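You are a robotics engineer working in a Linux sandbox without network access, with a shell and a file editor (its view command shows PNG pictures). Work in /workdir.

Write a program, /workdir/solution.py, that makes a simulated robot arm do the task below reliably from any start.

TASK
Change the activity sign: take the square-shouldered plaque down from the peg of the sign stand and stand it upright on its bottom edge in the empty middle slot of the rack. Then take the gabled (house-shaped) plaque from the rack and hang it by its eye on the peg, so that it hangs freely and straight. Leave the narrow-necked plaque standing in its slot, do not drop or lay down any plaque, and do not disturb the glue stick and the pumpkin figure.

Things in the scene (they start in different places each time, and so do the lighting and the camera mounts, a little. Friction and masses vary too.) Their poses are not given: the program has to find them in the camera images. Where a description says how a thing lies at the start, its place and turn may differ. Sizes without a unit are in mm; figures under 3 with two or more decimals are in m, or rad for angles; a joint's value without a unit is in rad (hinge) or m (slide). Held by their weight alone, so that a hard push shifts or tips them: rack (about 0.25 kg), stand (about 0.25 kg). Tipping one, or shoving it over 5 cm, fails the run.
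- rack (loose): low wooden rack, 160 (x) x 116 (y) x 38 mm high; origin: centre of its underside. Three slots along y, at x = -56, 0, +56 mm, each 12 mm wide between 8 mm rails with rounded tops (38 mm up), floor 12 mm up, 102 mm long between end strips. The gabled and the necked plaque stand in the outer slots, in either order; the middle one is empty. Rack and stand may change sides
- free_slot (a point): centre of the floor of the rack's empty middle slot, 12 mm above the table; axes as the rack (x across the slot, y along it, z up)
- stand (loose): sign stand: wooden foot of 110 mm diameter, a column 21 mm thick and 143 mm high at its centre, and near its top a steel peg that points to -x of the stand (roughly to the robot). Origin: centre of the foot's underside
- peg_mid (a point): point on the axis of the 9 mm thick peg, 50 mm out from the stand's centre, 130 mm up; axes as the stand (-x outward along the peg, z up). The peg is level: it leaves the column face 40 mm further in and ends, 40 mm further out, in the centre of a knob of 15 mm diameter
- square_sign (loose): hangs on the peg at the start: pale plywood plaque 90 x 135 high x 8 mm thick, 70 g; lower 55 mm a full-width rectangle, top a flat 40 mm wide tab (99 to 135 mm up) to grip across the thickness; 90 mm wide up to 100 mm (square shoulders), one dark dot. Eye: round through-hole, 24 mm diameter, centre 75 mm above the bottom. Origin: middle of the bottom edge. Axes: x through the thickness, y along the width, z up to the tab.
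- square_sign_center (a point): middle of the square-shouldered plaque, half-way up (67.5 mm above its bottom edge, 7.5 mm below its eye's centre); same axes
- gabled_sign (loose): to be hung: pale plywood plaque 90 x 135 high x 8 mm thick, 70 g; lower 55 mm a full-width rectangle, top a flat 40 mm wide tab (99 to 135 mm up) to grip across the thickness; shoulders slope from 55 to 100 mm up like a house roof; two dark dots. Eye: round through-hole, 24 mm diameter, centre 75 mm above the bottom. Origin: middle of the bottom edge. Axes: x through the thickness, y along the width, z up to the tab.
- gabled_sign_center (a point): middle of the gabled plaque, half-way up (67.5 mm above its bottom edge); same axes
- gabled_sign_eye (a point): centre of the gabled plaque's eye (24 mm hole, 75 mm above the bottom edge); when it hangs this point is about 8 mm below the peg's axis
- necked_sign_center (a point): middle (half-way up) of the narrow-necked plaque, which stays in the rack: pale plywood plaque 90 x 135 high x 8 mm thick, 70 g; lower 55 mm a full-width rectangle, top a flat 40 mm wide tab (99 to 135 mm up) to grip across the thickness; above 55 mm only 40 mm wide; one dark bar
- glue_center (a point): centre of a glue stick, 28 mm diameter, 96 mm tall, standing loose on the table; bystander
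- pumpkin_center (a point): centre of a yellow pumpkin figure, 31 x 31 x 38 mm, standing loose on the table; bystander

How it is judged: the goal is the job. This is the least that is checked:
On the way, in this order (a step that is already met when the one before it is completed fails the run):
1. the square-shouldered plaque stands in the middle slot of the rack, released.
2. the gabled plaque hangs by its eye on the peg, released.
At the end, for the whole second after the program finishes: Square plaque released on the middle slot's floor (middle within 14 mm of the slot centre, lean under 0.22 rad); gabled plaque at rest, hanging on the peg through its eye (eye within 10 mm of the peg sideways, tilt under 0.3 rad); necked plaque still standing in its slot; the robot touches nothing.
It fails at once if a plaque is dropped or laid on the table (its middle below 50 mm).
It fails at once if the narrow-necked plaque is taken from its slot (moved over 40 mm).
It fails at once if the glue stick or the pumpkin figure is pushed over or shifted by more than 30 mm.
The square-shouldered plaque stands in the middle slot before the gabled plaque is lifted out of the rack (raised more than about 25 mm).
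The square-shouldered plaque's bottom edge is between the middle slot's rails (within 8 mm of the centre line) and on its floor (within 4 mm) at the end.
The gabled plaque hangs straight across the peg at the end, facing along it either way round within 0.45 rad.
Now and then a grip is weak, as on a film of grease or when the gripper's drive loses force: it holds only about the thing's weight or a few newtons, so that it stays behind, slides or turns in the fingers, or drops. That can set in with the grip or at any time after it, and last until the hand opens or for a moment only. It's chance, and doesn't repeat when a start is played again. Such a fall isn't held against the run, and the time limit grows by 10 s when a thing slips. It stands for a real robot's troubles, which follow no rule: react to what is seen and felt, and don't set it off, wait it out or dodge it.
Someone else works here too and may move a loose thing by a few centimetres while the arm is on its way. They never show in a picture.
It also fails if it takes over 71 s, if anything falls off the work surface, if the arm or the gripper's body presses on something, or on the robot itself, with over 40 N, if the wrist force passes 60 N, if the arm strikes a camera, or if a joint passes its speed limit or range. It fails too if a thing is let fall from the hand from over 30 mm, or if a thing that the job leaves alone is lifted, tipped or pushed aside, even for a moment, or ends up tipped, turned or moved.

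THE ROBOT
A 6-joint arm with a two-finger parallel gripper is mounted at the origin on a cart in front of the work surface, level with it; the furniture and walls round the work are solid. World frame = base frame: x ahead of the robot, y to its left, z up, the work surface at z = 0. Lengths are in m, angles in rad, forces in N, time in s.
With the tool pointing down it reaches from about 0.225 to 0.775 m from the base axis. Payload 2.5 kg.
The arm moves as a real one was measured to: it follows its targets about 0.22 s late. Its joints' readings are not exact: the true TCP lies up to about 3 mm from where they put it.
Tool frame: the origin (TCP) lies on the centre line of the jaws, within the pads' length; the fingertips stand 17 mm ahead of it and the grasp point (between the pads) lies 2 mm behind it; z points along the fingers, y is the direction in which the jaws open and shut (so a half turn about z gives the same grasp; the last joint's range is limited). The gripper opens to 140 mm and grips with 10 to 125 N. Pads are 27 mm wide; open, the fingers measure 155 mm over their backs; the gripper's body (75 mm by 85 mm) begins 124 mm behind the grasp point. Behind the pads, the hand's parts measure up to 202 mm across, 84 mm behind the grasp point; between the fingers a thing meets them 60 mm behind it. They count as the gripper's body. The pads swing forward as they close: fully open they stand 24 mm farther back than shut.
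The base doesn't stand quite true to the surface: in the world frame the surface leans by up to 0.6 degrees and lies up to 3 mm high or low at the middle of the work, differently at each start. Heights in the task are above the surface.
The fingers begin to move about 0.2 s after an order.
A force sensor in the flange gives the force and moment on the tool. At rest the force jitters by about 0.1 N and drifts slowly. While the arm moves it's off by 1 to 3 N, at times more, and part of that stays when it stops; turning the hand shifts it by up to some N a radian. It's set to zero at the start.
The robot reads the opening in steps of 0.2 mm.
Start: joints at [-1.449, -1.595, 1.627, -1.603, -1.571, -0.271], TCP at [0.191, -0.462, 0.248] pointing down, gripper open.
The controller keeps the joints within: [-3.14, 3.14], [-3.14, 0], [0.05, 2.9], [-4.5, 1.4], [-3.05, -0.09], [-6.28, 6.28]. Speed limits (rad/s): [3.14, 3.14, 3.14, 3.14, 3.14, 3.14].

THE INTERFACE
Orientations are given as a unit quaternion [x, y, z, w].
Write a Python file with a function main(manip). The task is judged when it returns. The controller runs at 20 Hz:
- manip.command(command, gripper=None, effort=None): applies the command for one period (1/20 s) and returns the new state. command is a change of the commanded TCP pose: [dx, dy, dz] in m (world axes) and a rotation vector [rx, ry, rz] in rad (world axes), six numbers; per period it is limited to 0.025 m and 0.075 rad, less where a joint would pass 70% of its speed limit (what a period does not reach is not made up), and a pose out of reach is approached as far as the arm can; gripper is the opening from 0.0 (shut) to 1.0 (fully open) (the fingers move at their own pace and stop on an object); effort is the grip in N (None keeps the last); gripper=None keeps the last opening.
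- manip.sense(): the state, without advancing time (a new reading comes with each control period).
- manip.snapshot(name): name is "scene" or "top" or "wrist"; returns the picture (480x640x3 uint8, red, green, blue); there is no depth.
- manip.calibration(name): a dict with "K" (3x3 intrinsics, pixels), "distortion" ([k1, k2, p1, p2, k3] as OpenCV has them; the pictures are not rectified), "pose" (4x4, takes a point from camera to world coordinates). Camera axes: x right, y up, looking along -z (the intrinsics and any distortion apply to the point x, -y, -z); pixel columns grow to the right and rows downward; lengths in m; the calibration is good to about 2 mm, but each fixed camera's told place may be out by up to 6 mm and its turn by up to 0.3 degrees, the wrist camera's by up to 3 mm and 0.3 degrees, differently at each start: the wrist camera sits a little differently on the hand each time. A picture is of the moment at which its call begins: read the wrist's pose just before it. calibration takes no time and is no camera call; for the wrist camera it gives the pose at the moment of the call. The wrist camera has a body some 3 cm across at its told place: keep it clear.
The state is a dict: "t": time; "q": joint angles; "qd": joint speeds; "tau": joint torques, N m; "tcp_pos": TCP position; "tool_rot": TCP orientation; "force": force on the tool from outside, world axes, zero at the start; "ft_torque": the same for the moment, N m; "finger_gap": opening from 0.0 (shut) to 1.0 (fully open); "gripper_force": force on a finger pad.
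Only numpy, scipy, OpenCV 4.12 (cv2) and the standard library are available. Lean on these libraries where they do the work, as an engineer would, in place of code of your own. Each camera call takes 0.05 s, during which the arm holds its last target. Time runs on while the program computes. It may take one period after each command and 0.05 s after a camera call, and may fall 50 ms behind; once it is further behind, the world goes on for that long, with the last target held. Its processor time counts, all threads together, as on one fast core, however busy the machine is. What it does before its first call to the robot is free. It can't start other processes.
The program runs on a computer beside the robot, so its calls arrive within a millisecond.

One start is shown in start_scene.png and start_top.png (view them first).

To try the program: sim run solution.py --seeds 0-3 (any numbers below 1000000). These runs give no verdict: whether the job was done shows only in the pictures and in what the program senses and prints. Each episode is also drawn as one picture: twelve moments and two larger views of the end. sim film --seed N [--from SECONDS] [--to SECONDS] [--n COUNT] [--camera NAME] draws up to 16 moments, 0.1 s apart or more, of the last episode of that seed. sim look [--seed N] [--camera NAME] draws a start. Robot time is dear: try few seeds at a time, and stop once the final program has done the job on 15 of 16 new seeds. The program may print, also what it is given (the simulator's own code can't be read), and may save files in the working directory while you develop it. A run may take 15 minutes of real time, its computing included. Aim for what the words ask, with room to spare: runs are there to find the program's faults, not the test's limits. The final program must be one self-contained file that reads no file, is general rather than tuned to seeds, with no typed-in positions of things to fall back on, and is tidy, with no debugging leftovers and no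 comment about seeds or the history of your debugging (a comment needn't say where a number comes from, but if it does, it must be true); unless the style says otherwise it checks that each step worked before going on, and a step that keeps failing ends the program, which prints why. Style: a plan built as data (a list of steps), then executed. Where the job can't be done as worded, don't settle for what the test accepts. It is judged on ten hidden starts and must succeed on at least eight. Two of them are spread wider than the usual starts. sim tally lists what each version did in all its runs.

View /workdir/start_scene.png

View /workdir/start_top.png

```bash
cd /workdir; ls -la; sim --help; sim run --help; sim look --help; sim film --help; nproc; python3 -c "import cv2,scipy,numpy;print(cv2.__version__,scipy.__version__,numpy.__version__)"
```

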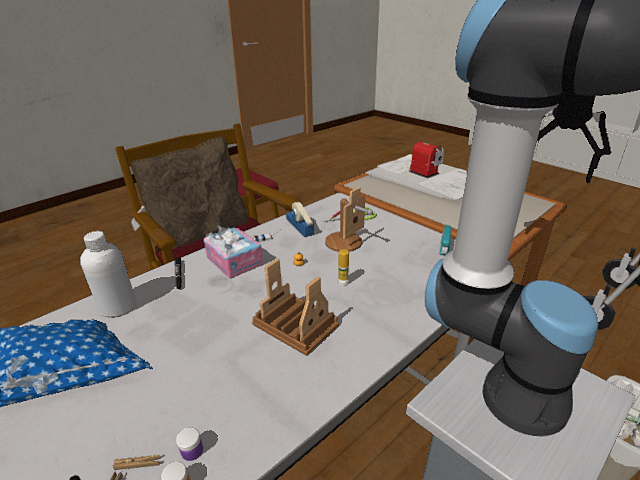

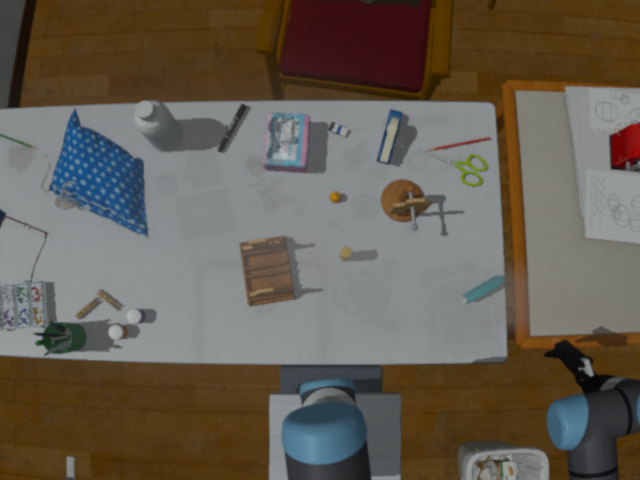

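```text
total 828
drwxr-xr-x  3 agent agent   4096 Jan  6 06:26 .
drwxr-xr-x 23 root  root    4096 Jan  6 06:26 ..
drwxr-xr-x  2 agent agent   4096 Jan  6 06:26 pics
-rw-r--r--  1 agent agent 513201 Jan  1  1970 start_scene.png
-rw-r--r--  1 agent agent 316319 Jan  1  1970 start_top.png
usage: sim [-h] {run,look,film,tally} ...

positional arguments:
  {run,look,film,tally}

options:
  -h, --help            show this help message and exit
usage: sim run [-h] [--seeds SEEDS] [--film] program

positional arguments:
  program

options:
  -h, --help     show this help message and exit
  --seeds SEEDS
  --film
usage: sim look [-h] [--seed SEED] [--camera CAMERA]

options:
  -h, --help       show this help message and exit
  --seed SEED
  --camera CAMERA
usage: sim film [-h] [--seed SEED] [--from START] [--to STOP] [--n N]
                [--camera CAMERA]

options:
  -h, --help       show this help message and exit
  --seed SEED
  --from START
  --to STOP
  --n N
  --camera CAMERA
4
4.12.0 1.16.1 2.3.5
```

```bash
cd /workdir; for s in 0 1 2 3 4 5; do sim look --seed $s --camera top; done; sim look --seed 0 --camera wrist; sim look --seed 0; ls pics
cat > p0.py <<'E'
import numpy as np, cv2
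def main(m):
    np.set_printoptions(precision=4,suppress=True)
    print(m.sense())
    for c in ("scene","top","wrist"):
        print(c,m.calibration(c))
E
sim run p0.py --seeds 0
```

```text
picture: /workdir/pics/look_1.png
picture: /workdir/pics/look_2.png
picture: /workdir/pics/look_3.png
picture: /workdir/pics/look_4.png
picture: /workdir/pics/look_5.png
picture: /workdir/pics/look_6.png
picture: /workdir/pics/look_7.png
picture: /workdir/pics/look_8.png
look_1.png
look_2.png
look_3.png
look_4.png
look_5.png
look_6.png
look_7.png
look_8.png
seed 0: ran (1.3 s)
  peaks (forces smoothed over 0.04 s; joint_speed as a share of its limit): {'wrist_N': 0.03, 'joint_speed': 0.0}
  printed:
    {'t': 0.0, 'q': array([-1.4493, -1.5945,  1.6272, -1.6035, -1.5708, -0.2713]), 'qd': array([ 0.0006,  0.0001, -0.0009,  0.    , -0.0004, -0.0006]), 'tau': array([ -0.0902, -22.3093, -23.7197,  -2.6557,  -0.0032,   0.0032]), 'tcp_pos': array([ 0.1914, -0.4619,  0.2482]), 'tool_rot': array([ 0.8315, -0.5555, -0.    ,  0.    ]), 'force': array([0., 0., 0.]), 'ft_torque': array([-0.    , -0.0006,  0.0003]), 'gripper_force': 0.0, 'finger_gap': 0.9997499999999999}
    scene {'K': array([[412.5063,   0.    , 318.705 ],
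           [  0.    , 412.5063, 246.8646],
           [  0.    ,   0.    ,   1.    ]]), 'distortion': array([-0.0634,  0.    ,  0.    ,  0.    ,  0.    ]), 'pose': array([[-0.6939,  0.3528, -0.6277, -0.0969],
           [-0.7196, -0.3731,  0.5857,  0.6014],
           [-0.0275,  0.8581,  0.5128,  0.6053],
           [ 0.    ,  0.    ,  0.    ,  1.    ]])}
    top {'K': array([[564.1254,   0.    , 317.9826],
           [  0.    , 564.1254, 228.9248],
           [  0.    ,   0.    ,   1.    ]]), 'distortion': array([-0.175,  0.   ,  0.   ,  0.   ,  0.   ]), 'pose': array([[ 0.0026,  0.9883, -0.1527,  0.3536],
           [-1.    ,  0.0021, -0.0038,  0.0514],
           [-0.0034,  0.1527,  0.9883,  1.4036],
           [ 0.    ,  0.    ,  0.    ,  1.    ]])}
    wrist {'K': array([[397.4707,   0.    , 315.7591],
           [  0.    , 397.4707, 236.8344],
           [  0.    ,   0.    ,   1.    ]]), 'distortion': array([0.007, 0.   , 0.   , 0.   , 0.   ]), 'pose': array([[-0.924 ,  0.3732,  0.0836,  0.2359],
           [-0.3824, -0.9014, -0.2029, -0.5215],
           [-0.0003, -0.2194,  0.9756,  0.4549],
           [ 0.    ,  0.    ,  0.    ,  1.    ]])}
1 run
```

```bash
cd /workdir; python3 -c "
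import cv2,numpy as np
I=[cv2.imread(f'pics/look_{i}.png') for i in range(1,9)]
print([i.shape for i in I])
I=[cv2.resize(i,(640,480)) for i in I]
cv2.imwrite('m.png',np.vstack([np.hstack(I[0:3]),np.hstack(I[3:6]),np.hstack(I[6:8]+[I[0]*0])]))"
```

View /workdir/m.png

```text
[(480, 640, 3), (480, 640, 3), (480, 640, 3), (480, 640, 3), (480, 640, 3), (480, 640, 3), (480, 640, 3), (480, 640, 3)]
```

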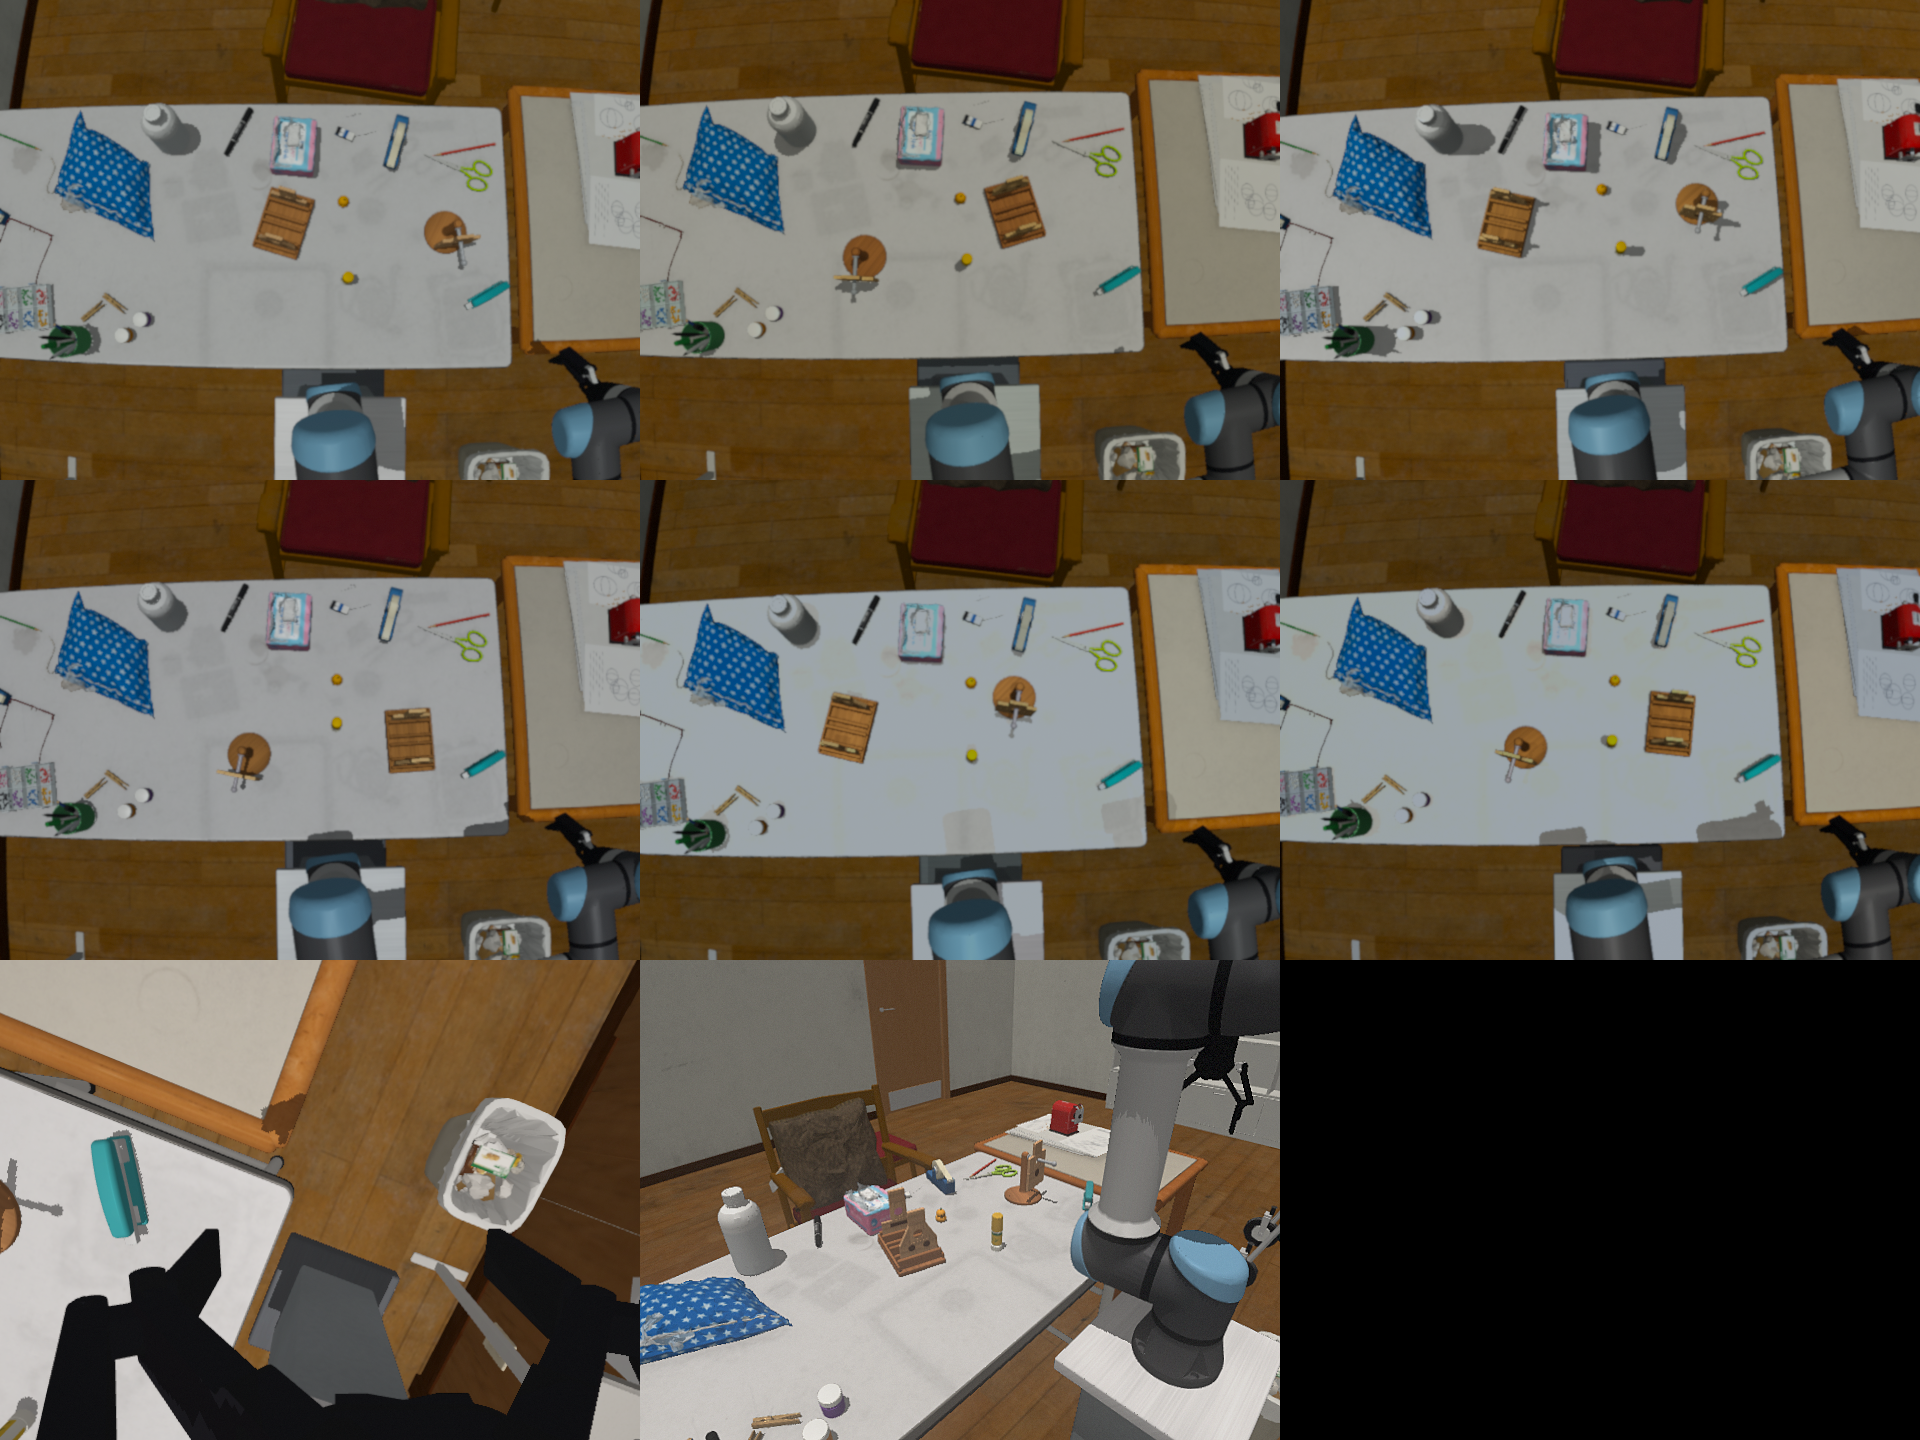

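```bash
cd /workdir; mkdir -p d; cat > p1.py <<'E'
import numpy as np, cv2, pickle, time
from scipy.spatial.transform import Rotation as Rot
def down(yaw):
    c,s=np.cos(yaw),np.sin(yaw)
    return np.array([[s,-c,0],[-c,-s,0],[0,0,-1.]])
def proj(cal,P):
    T=cal['pose'];Q=(P-T[:3,3])@T[:3,:3]*[1,-1,-1]
    u=Q[:,:2]/Q[:,2:];u=u*(1+cal['distortion'][0]*(u**2).sum(1))[:,None]
    K=cal['K'];return u*[K[0,0],K[1,1]]+K[:2,2]
def coarse(img,cal):
    xs=np.arange(.25,.85,.002);ys=np.arange(-.45,.45,.002)
    X,Y=np.meshgrid(xs,ys,indexing='ij')
    uv=proj(cal,np.c_[X.ravel(),Y.ravel(),np.full(X.size,.02)]).reshape(*X.shape,2).astype('f4')
    o=cv2.remap(img,uv[...,0],uv[...,1],1);h=cv2.cvtColor(o,cv2.COLOR_RGB2HSV)
    m=((h[...,0]>5)&(h[...,0]<22)&(h[...,1]>90)).astype('u1')
    m=cv2.morphologyEx(m,cv2.MORPH_CLOSE,np.ones((7,7)));m=cv2.morphologyEx(m,cv2.MORPH_OPEN,np.ones((11,11)))
    out=[]
    for c in cv2.findContours(m,0,1)[0]:
        (a,b),(w,hh),an=cv2.minAreaRect(c)
        if min(w,hh)>40 and max(w,hh)<110: out.append((w*hh,xs[0]+b*.002,ys[0]+a*.002,-np.radians((an+45)%90-45)))
    out.sort();return out[0][1:],out[-1][1:]
def main(m):
    np.set_printoptions(precision=4,suppress=True,linewidth=200)
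    s=m.sense();P=s['tcp_pos'].copy();R=Rot.from_quat(s['tool_rot']);D=[];L=[]
    def snap(n,tag):
        s=m.sense();cal=m.calibration(n);D.append(dict(tag=tag,cam=n,s=s,cal=cal,img=m.snapshot(n)))
    def go(p,r,g=None,T=1.3):
        nonlocal P,R
        r=Rot.from_matrix(r);dp=p-P;dr=(r*R.inv()).as_rotvec()
        n=int(max(T,np.linalg.norm(dp)/.22,np.linalg.norm(dr)/.7)*20);a=0
        for i in range(1,n+13):
            u=min(1,i/n);b=u*u*(3-2*u);s=m.command(np.r_[dp,dr]*(b-a),gripper=g);a=b
            L.append(np.r_[s['t'],P+dp*b,s['tcp_pos'],s['force'],s['finger_gap']])
        P,R=p,r
    snap('top','top');snap('scene','scene');snap('wrist','start')
    st,rk=coarse(D[0]['img'],D[0]['cal']);print(st,rk)
    T=np.eye(4);T[:3,:3]=R.as_matrix();T[:3,3]=P
    print(np.linalg.inv(T)@D[2]['cal']['pose'],D[2]['cal']['K'],D[2]['cal']['distortion'])
    for name,o,yaw,views in(('stand',st,0,[(-.2,0,.25),(-.05,0,.23),(.1,0,.25)]),('rack',rk,rk[2],[(-.17,0,.23),(0,0,.21),(.13,0,.23)])):
        Z=Rot.from_euler('z',yaw).as_matrix()
        for i,v in enumerate(views):
            go(np.array([o[0],o[1],0])+Z@v,down(yaw),.3);snap('wrist',f'{name}{i}')
        go(np.array([o[0],o[1],0])+Z@[-.14,0,.25],down(yaw+np.pi/2)@Rot.from_euler('y',.6).as_matrix(),1.);snap('wrist',f'{name}T')
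    pickle.dump((D,np.array(L),st,rk),open(f'd/a_{int(st[0]*1000)}.pk','wb'))
E
sim run p1.py --seeds 0-1; ls d
cat > show.py <<'E'
import pickle,sys,cv2,numpy as np
D=pickle.load(open(sys.argv[1],'rb'))[0]
I=[d['img'][...,::-1] for d in D if d['cam']=='wrist']
while len(I)%3:I.append(I[0]*0)
cv2.imwrite('m.png',np.vstack([np.hstack(I[i:i+3]) for i in range(0,len(I),3)]))
E
python3 show.py $(ls d/*|head -1)
```

View /workdir/m.png

```text
seed 0: ran (20.6 s)
  peaks (forces smoothed over 0.04 s; joint_speed as a share of its limit): {'wrist_N': 0.93, 'joint_speed': 0.59}
  printed:
    (np.float64(0.5609999999999999), np.float64(-0.255), np.float64(-0.0)) (np.float64(0.5869724731445313), np.float64(0.14190826416015628), np.float64(-0.29145678246194895))
    [[-0.0004  0.9756  0.2194  0.072 ]
     [ 1.      0.0003  0.0004 -0.0183]
     [ 0.0003  0.2194 -0.9756 -0.2067]
     [ 0.      0.      0.      1.    ]] [[397.4707   0.     315.7591]
     [  0.     397.4707 236.8344]
     [  0.       0.       1.    ]] [0.007 0.    0.    0.    0.   ]
seed 1: ran (21.85 s)
  peaks (forces smoothed over 0.04 s; joint_speed as a share of its limit): {'wrist_N': 0.86, 'joint_speed': 0.5}
  printed:
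    (np.float64(0.46499999999999997), np.float64(0.27099999999999996), np.float64(-0.0)) (np.float64(0.5751604614257813), np.float64(-0.10117764282226566), np.float64(0.2709468135113536))
    [[-0.0004  0.9756  0.2194  0.072 ]
     [ 1.      0.0003  0.0004 -0.0183]
     [ 0.0003  0.2194 -0.9756 -0.2067]
     [ 0.      0.      0.      1.    ]] [[397.4707   0.     315.7591]
     [  0.     397.4707 236.8344]
     [  0.       0.       1.    ]] [0.007 0.    0.    0.    0.   ]
seed 0 drawn, picture: /workdir/pics/film_3_0.png
seed 1 drawn, picture: /workdir/pics/film_3_1.png
2 run
a_464.pk
a_561.pk
```

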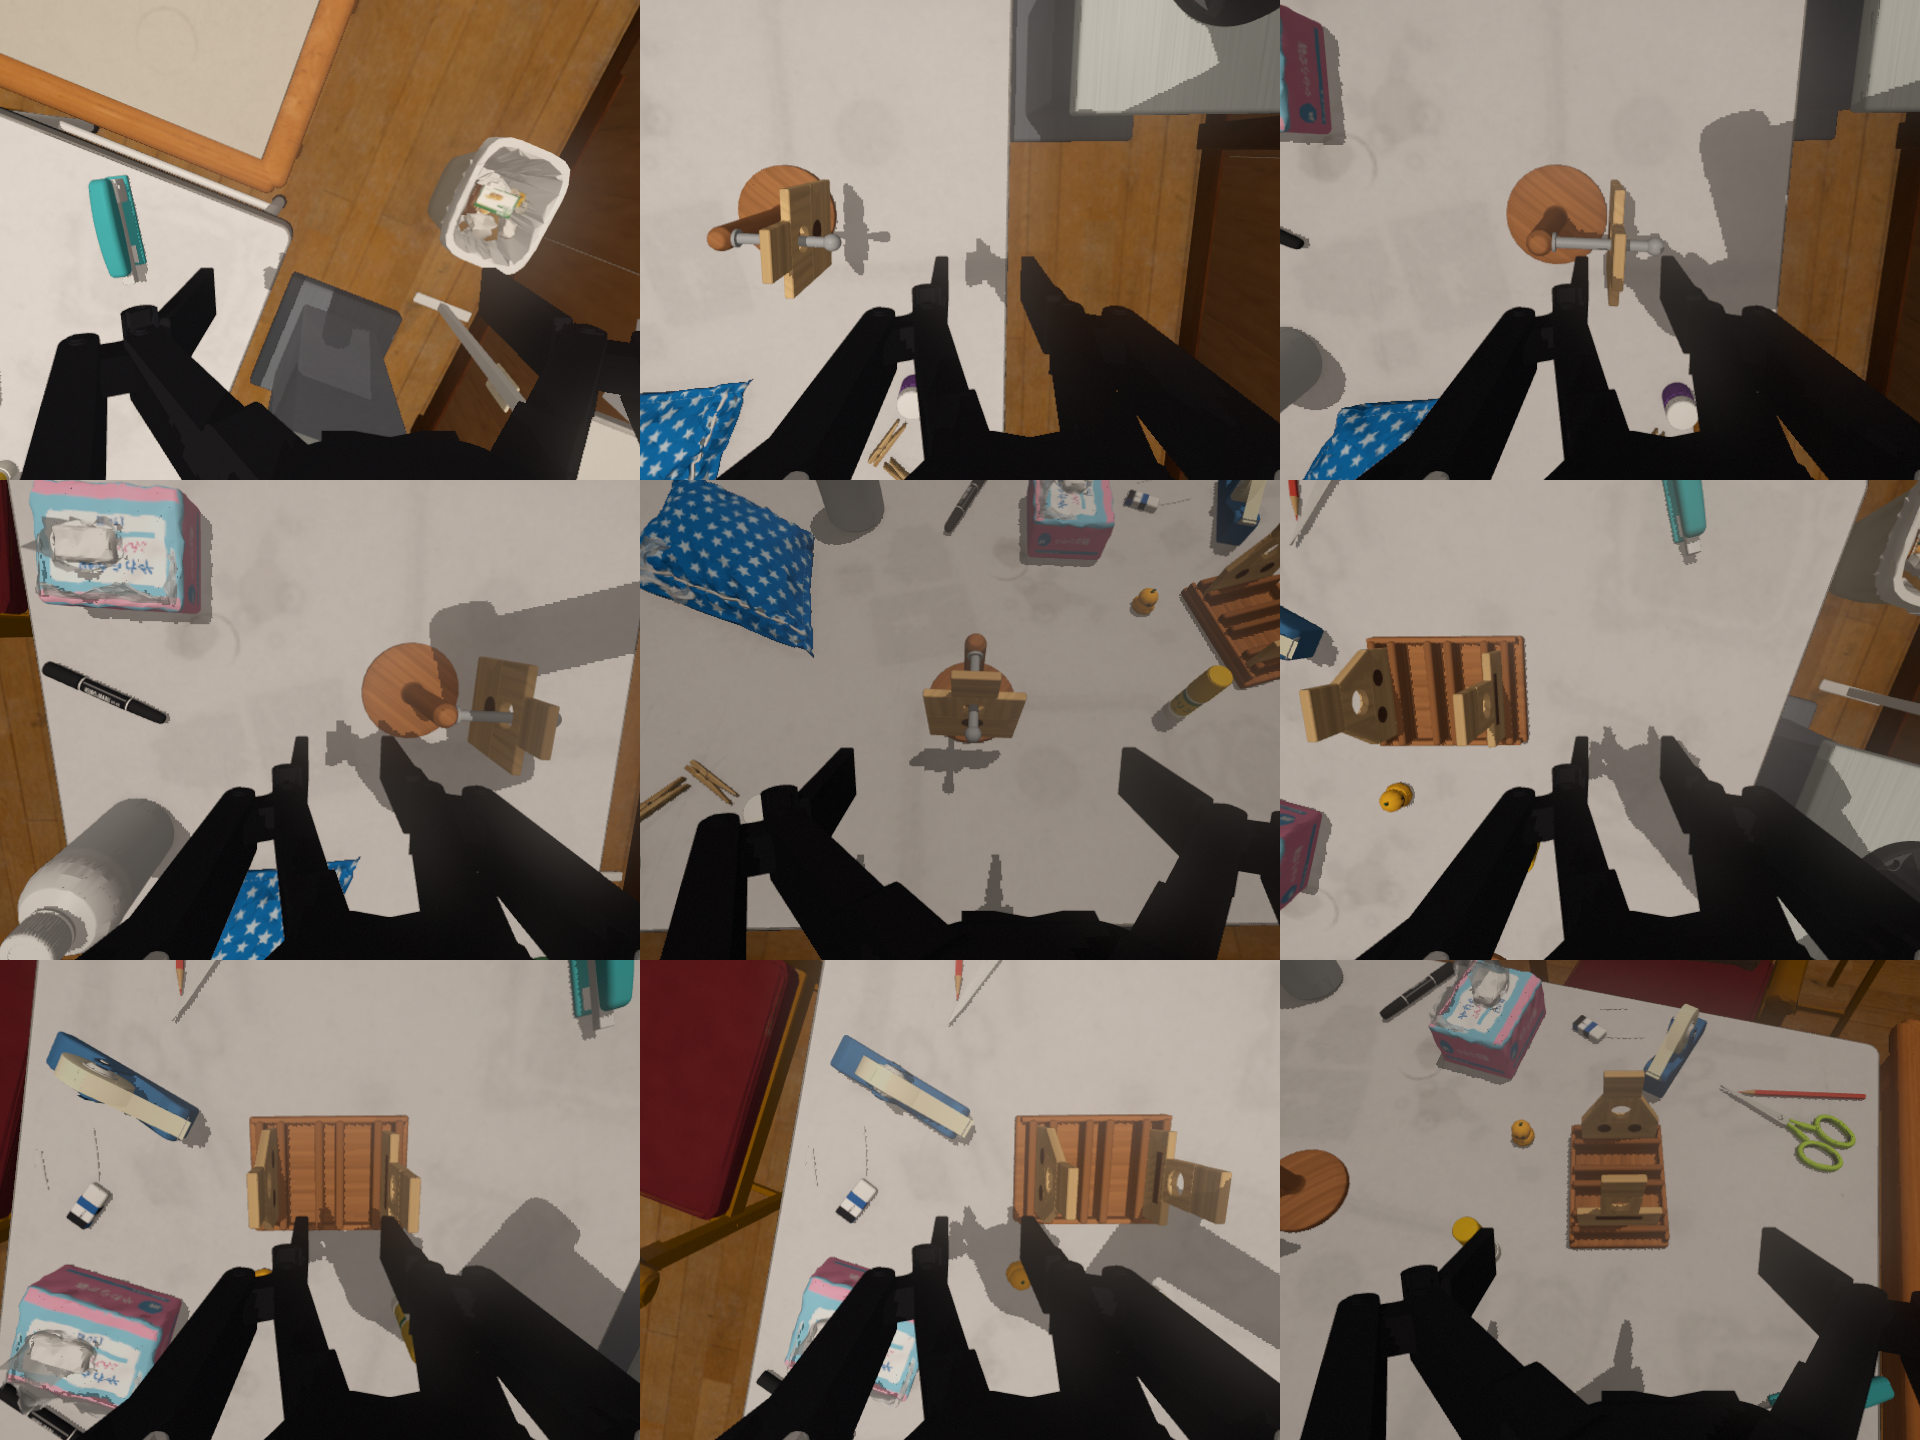

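```bash
cd /workdir; cat > z.py <<'E'
import pickle,sys,cv2,numpy as np
D={d['tag']:d for d in pickle.load(open('d/a_464.pk','rb'))[0]}
def c(t,x,y,w=240,h=180): return cv2.resize(D[t]['img'][y:y+h,x:x+w,::-1],None,fx=4,fy=4,interpolation=cv2.INTER_CUBIC)
cv2.imwrite('m.png',np.vstack([np.hstack([c('stand0',30,140),c('stand1',190,140)]),np.hstack([c('rack0',15,120),c('rack1',210,130)]),np.hstack([c('stand2',340,140),c('rackT',220,110)])]))
for f in('d/a_464.pk','d/a_561.pk'):
  L=pickle.load(open(f,'rb'))[1]
np.set_printoptions(precision=4,suppress=True,linewidth=200)
print(L[40:130:2])
E
python3 z.py
```

View /workdir/m.png

```text
[[ 2.25    0.3665 -0.255   0.2493  0.3613 -0.255   0.25    2.7966 -1.0542 -0.6142  0.3   ]
 [ 2.35    0.3755 -0.255   0.2481  0.3633 -0.255   0.2497  2.7569 -1.5523 -0.6564  0.3   ]
 [ 2.45    0.3878 -0.255   0.2464  0.3683 -0.2551  0.2491  2.3019 -0.7073 -0.2246  0.3   ]
 [ 2.55    0.4025 -0.255   0.2445  0.3766 -0.2552  0.2481  2.5711 -1.3377 -0.2101  0.3   ]
 [ 2.65    0.4188 -0.255   0.2423  0.3879 -0.2553  0.2466  2.942  -1.3049 -0.2833  0.3   ]
 [ 2.75    0.436  -0.255   0.24    0.4017 -0.2554  0.2449  2.7452 -0.8092 -0.5371  0.3   ]
 [ 2.85    0.4532 -0.255   0.2377  0.4172 -0.2555  0.2429  2.8173 -2.0788  0.1404  0.3   ]
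 [ 2.95    0.4695 -0.255   0.2355  0.4336 -0.2555  0.2407  3.1987 -1.0993  0.4949  0.3   ]
 [ 3.05    0.4842 -0.255   0.2336  0.4501 -0.2555  0.2385  3.5275 -1.8461  0.1049  0.3   ]
 [ 3.15    0.4965 -0.255   0.2319  0.466  -0.2555  0.2364  3.2937 -1.2694 -0.7367  0.3   ]
 [ 3.25    0.5055 -0.255   0.2307  0.4804 -0.2554  0.2344  3.382  -1.5278  0.279   0.3   ]
 [ 3.35    0.5104 -0.255   0.2301  0.4925 -0.2553  0.2327  3.0294 -2.0628  0.132   0.3   ]
 [ 3.45    0.511  -0.255   0.23    0.5014 -0.2552  0.2314  2.9683 -1.1503  0.3543  0.3   ]
 [ 3.55    0.511  -0.255   0.23    0.5066 -0.2551  0.2306  3.1696 -1.2093 -0.5307  0.3   ]
 [ 3.65    0.511  -0.255   0.23    0.5091 -0.255   0.2302  2.8943 -1.3157 -0.6556  0.3   ]
 [ 3.75    0.511  -0.255   0.23    0.5102 -0.255   0.2301  2.9691 -1.1294 -0.9429  0.3   ]
 [ 3.85    0.511  -0.255   0.23    0.5107 -0.255   0.23    2.781  -1.4152 -0.34    0.3   ]
 [ 3.95    0.511  -0.255   0.23    0.5109 -0.255   0.23    2.7704 -1.3026 -0.4266  0.3   ]
 [ 4.1     0.5116 -0.255   0.2301  0.511  -0.255   0.23    2.6214 -1.375  -0.3178  0.3   ]
 [ 4.2     0.5165 -0.255   0.2307  0.5113 -0.255   0.23    2.5344 -1.1113 -0.1241  0.3   ]
 [ 4.3     0.5255 -0.255   0.2319  0.5133 -0.255   0.2303  2.801  -1.323  -0.5505  0.3   ]
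 [ 4.4     0.5378 -0.255   0.2336  0.5183 -0.255   0.231   1.7632 -1.1088 -0.4795  0.3   ]
 [ 4.5     0.5525 -0.255   0.2355  0.5266 -0.2551  0.2323  2.6104 -1.4515 -0.361   0.3   ]
 [ 4.6     0.5688 -0.255   0.2377  0.538  -0.2552  0.2339  2.8223 -0.8979 -0.236   0.3   ]
 [ 4.7     0.586  -0.255   0.24    0.5518 -0.2553  0.2358  2.3999 -1.6014  0.249   0.3   ]
 [ 4.8     0.6032 -0.255   0.2423  0.5674 -0.2554  0.2379  2.4407 -1.3185 -0.7196  0.3   ]
 [ 4.9     0.6195 -0.255   0.2445  0.5838 -0.2555  0.2402  3.1461 -1.5759 -0.1389  0.3   ]
 [ 5.      0.6342 -0.255   0.2464  0.6004 -0.2555  0.2424  3.1666 -1.6113 -0.2974  0.3   ]
 [ 5.1     0.6465 -0.255   0.2481  0.6164 -0.2555  0.2445  2.0969 -1.1306 -0.8703  0.3   ]
 [ 5.2     0.6555 -0.255   0.2493  0.6307 -0.2555  0.2463  3.1337 -1.8308 -0.8771  0.3   ]
 [ 5.3     0.6604 -0.255   0.2499  0.6427 -0.2554  0.2478  4.0346 -1.0769 -0.8651  0.3   ]
 [ 5.4     0.661  -0.255   0.25    0.6516 -0.2552  0.2488  3.1261 -0.9489 -0.8839  0.3   ]
 [ 5.5     0.661  -0.255   0.25    0.6567 -0.2551  0.2495  2.9747 -1.506  -0.6026  0.3   ]
 [ 5.6     0.661  -0.255   0.25    0.6592 -0.255   0.2497  2.7081 -1.3514 -0.2824  0.3   ]
 [ 5.7     0.661  -0.255   0.25    0.6602 -0.255   0.2499  2.7276 -1.3545 -0.4392  0.3   ]
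 [ 5.8     0.661  -0.255   0.25    0.6607 -0.255   0.2499  2.911  -1.1999 -0.472   0.3   ]
 [ 5.9     0.661  -0.255   0.25    0.6609 -0.255   0.25    2.9538 -1.2825 -0.2826  0.3   ]
 [ 6.05    0.6607 -0.255   0.25    0.661  -0.255   0.25    2.9149 -1.3704 -0.2849  0.3   ]
 [ 6.15    0.6582 -0.255   0.25    0.6608 -0.255   0.25    3.38   -1.2934 -0.4099  0.3   ]
 [ 6.25    0.6534 -0.255   0.25    0.6598 -0.2551  0.2499  3.1545 -1.38   -0.2971  0.3709]
 [ 6.35    0.6466 -0.255   0.25    0.6573 -0.2551  0.2499  3.5649 -1.0543  0.4017  0.5491]
 [ 6.45    0.638  -0.255   0.25    0.6528 -0.2551  0.25    3.2781 -0.686  -0.1087  0.7274]
 [ 6.55    0.6277 -0.255   0.25    0.6465 -0.2552  0.2501  2.2181 -1.3419 -0.1179  0.9067]
 [ 6.65    0.6161 -0.255   0.25    0.6384 -0.2553  0.2502  3.3869 -0.8732 -0.5928  0.9997]
 [ 6.75    0.6033 -0.255   0.25    0.6286 -0.2554  0.2504  2.137  -0.4897 -0.0177  0.9997]]
```

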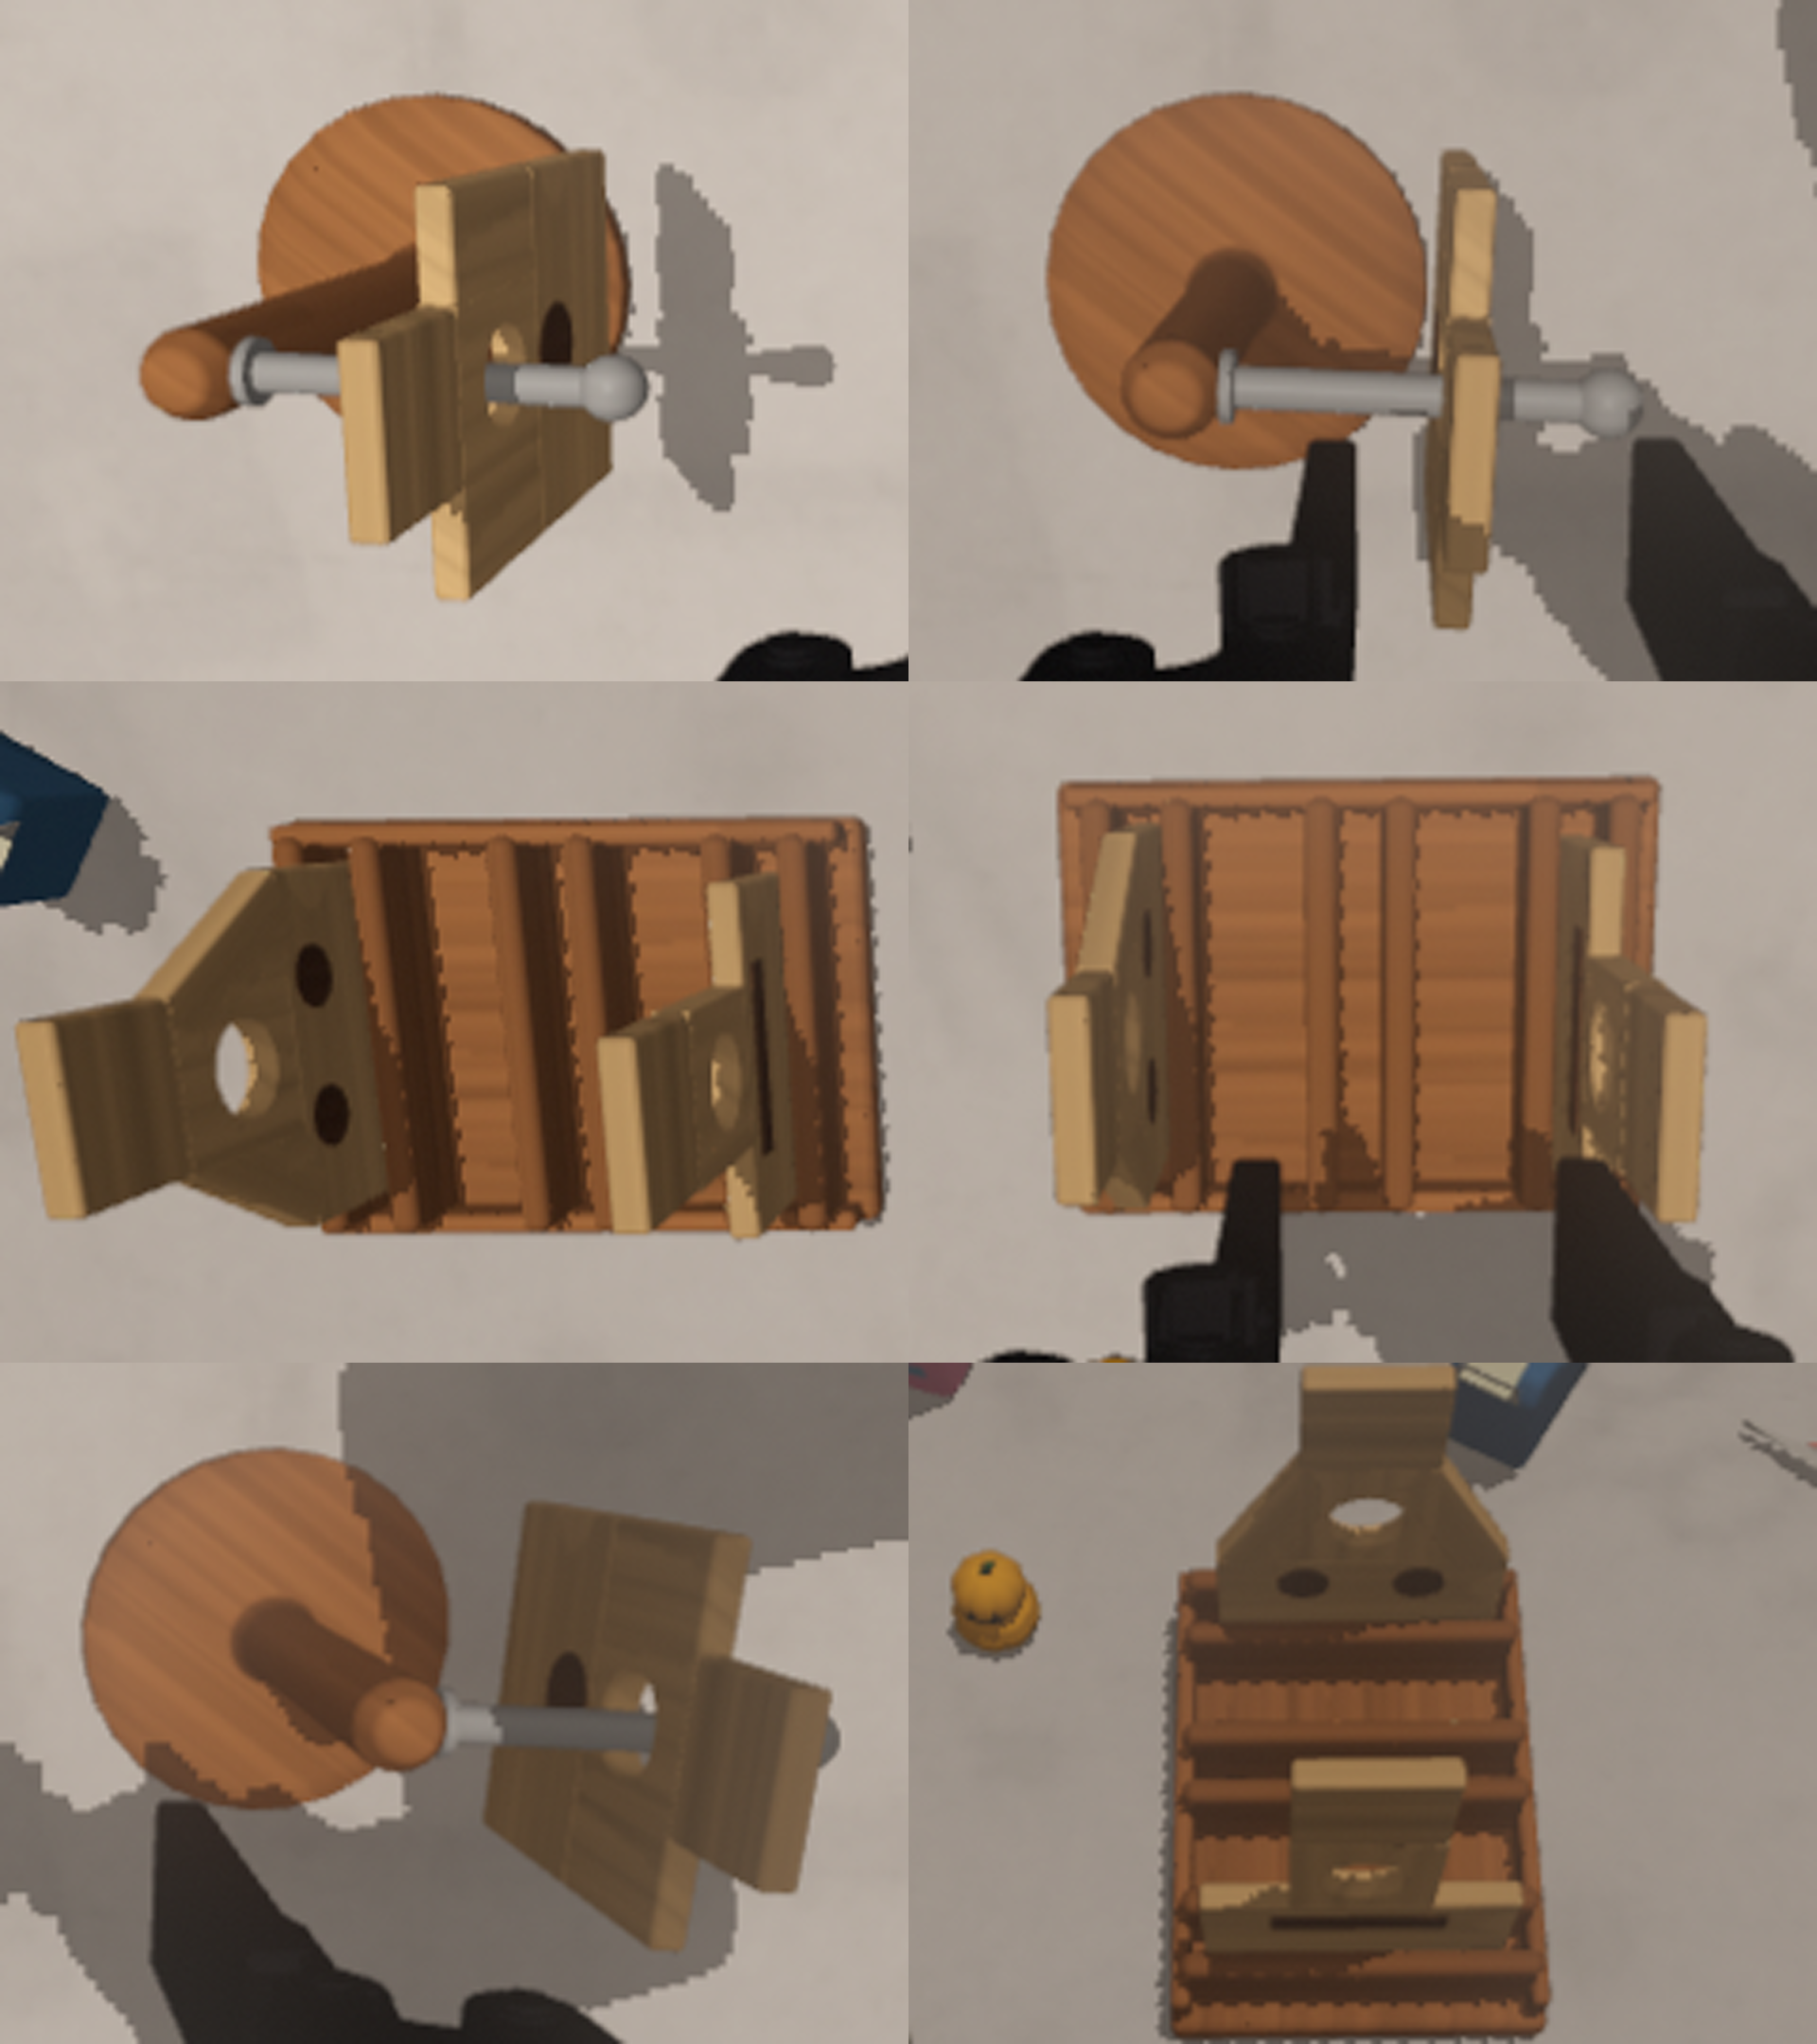

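```bash
cd /workdir; cat > z.py <<'E'
import pickle,sys,cv2,numpy as np
rows=[]
for f in('d/a_464.pk','d/a_561.pk'):
  D={d['tag']:d for d in pickle.load(open(f,'rb'))[0]}
  for t in('stand0','rack1'):
    I=D[t]['img'].astype('f4');L=np.log(I+3)
    a=L[...,0]-L[...,1];b=L[...,1]-L[...,2]
    m=(I[...,1]>90)&(abs(a)+abs(b)<.3);a0,b0=np.median(a[m]),np.median(b[m]);print(a0,b0,np.median(I[m],0))
    a-=a0;b-=b0
    H=np.histogram2d(b[100:320,30:450].ravel(),a[100:320,30:450].ravel(),(360,360),[[-.2,.8],[-.2,.8]])[0]
    H=cv2.cvtColor(np.clip(np.log1p(H)*70,0,255).astype('u1'),8)
    for k in range(0,360,36):H[k,::4]=(0,0,255);H[::4,k]=(0,0,255)
    g=lambda x:cv2.cvtColor(np.clip(x,0,255).astype('u1'),8)[:360,:520]
    rows.append(np.hstack([D[t]['img'][:360,:520,::-1],g(a*500+40),g(128+(a+b)*700),H]))
cv2.imwrite('m.png',np.vstack(rows))
E
python3 z.py
```

View /workdir/m.png

```text
0.051825047 0.05348873 [198. 188. 178.]
0.057819843 0.059188843 [179. 169. 159.]
0.017699718 0.011560917 [171. 168. 166.]
0.01834917 0.012345791 [163. 160. 158.]
```

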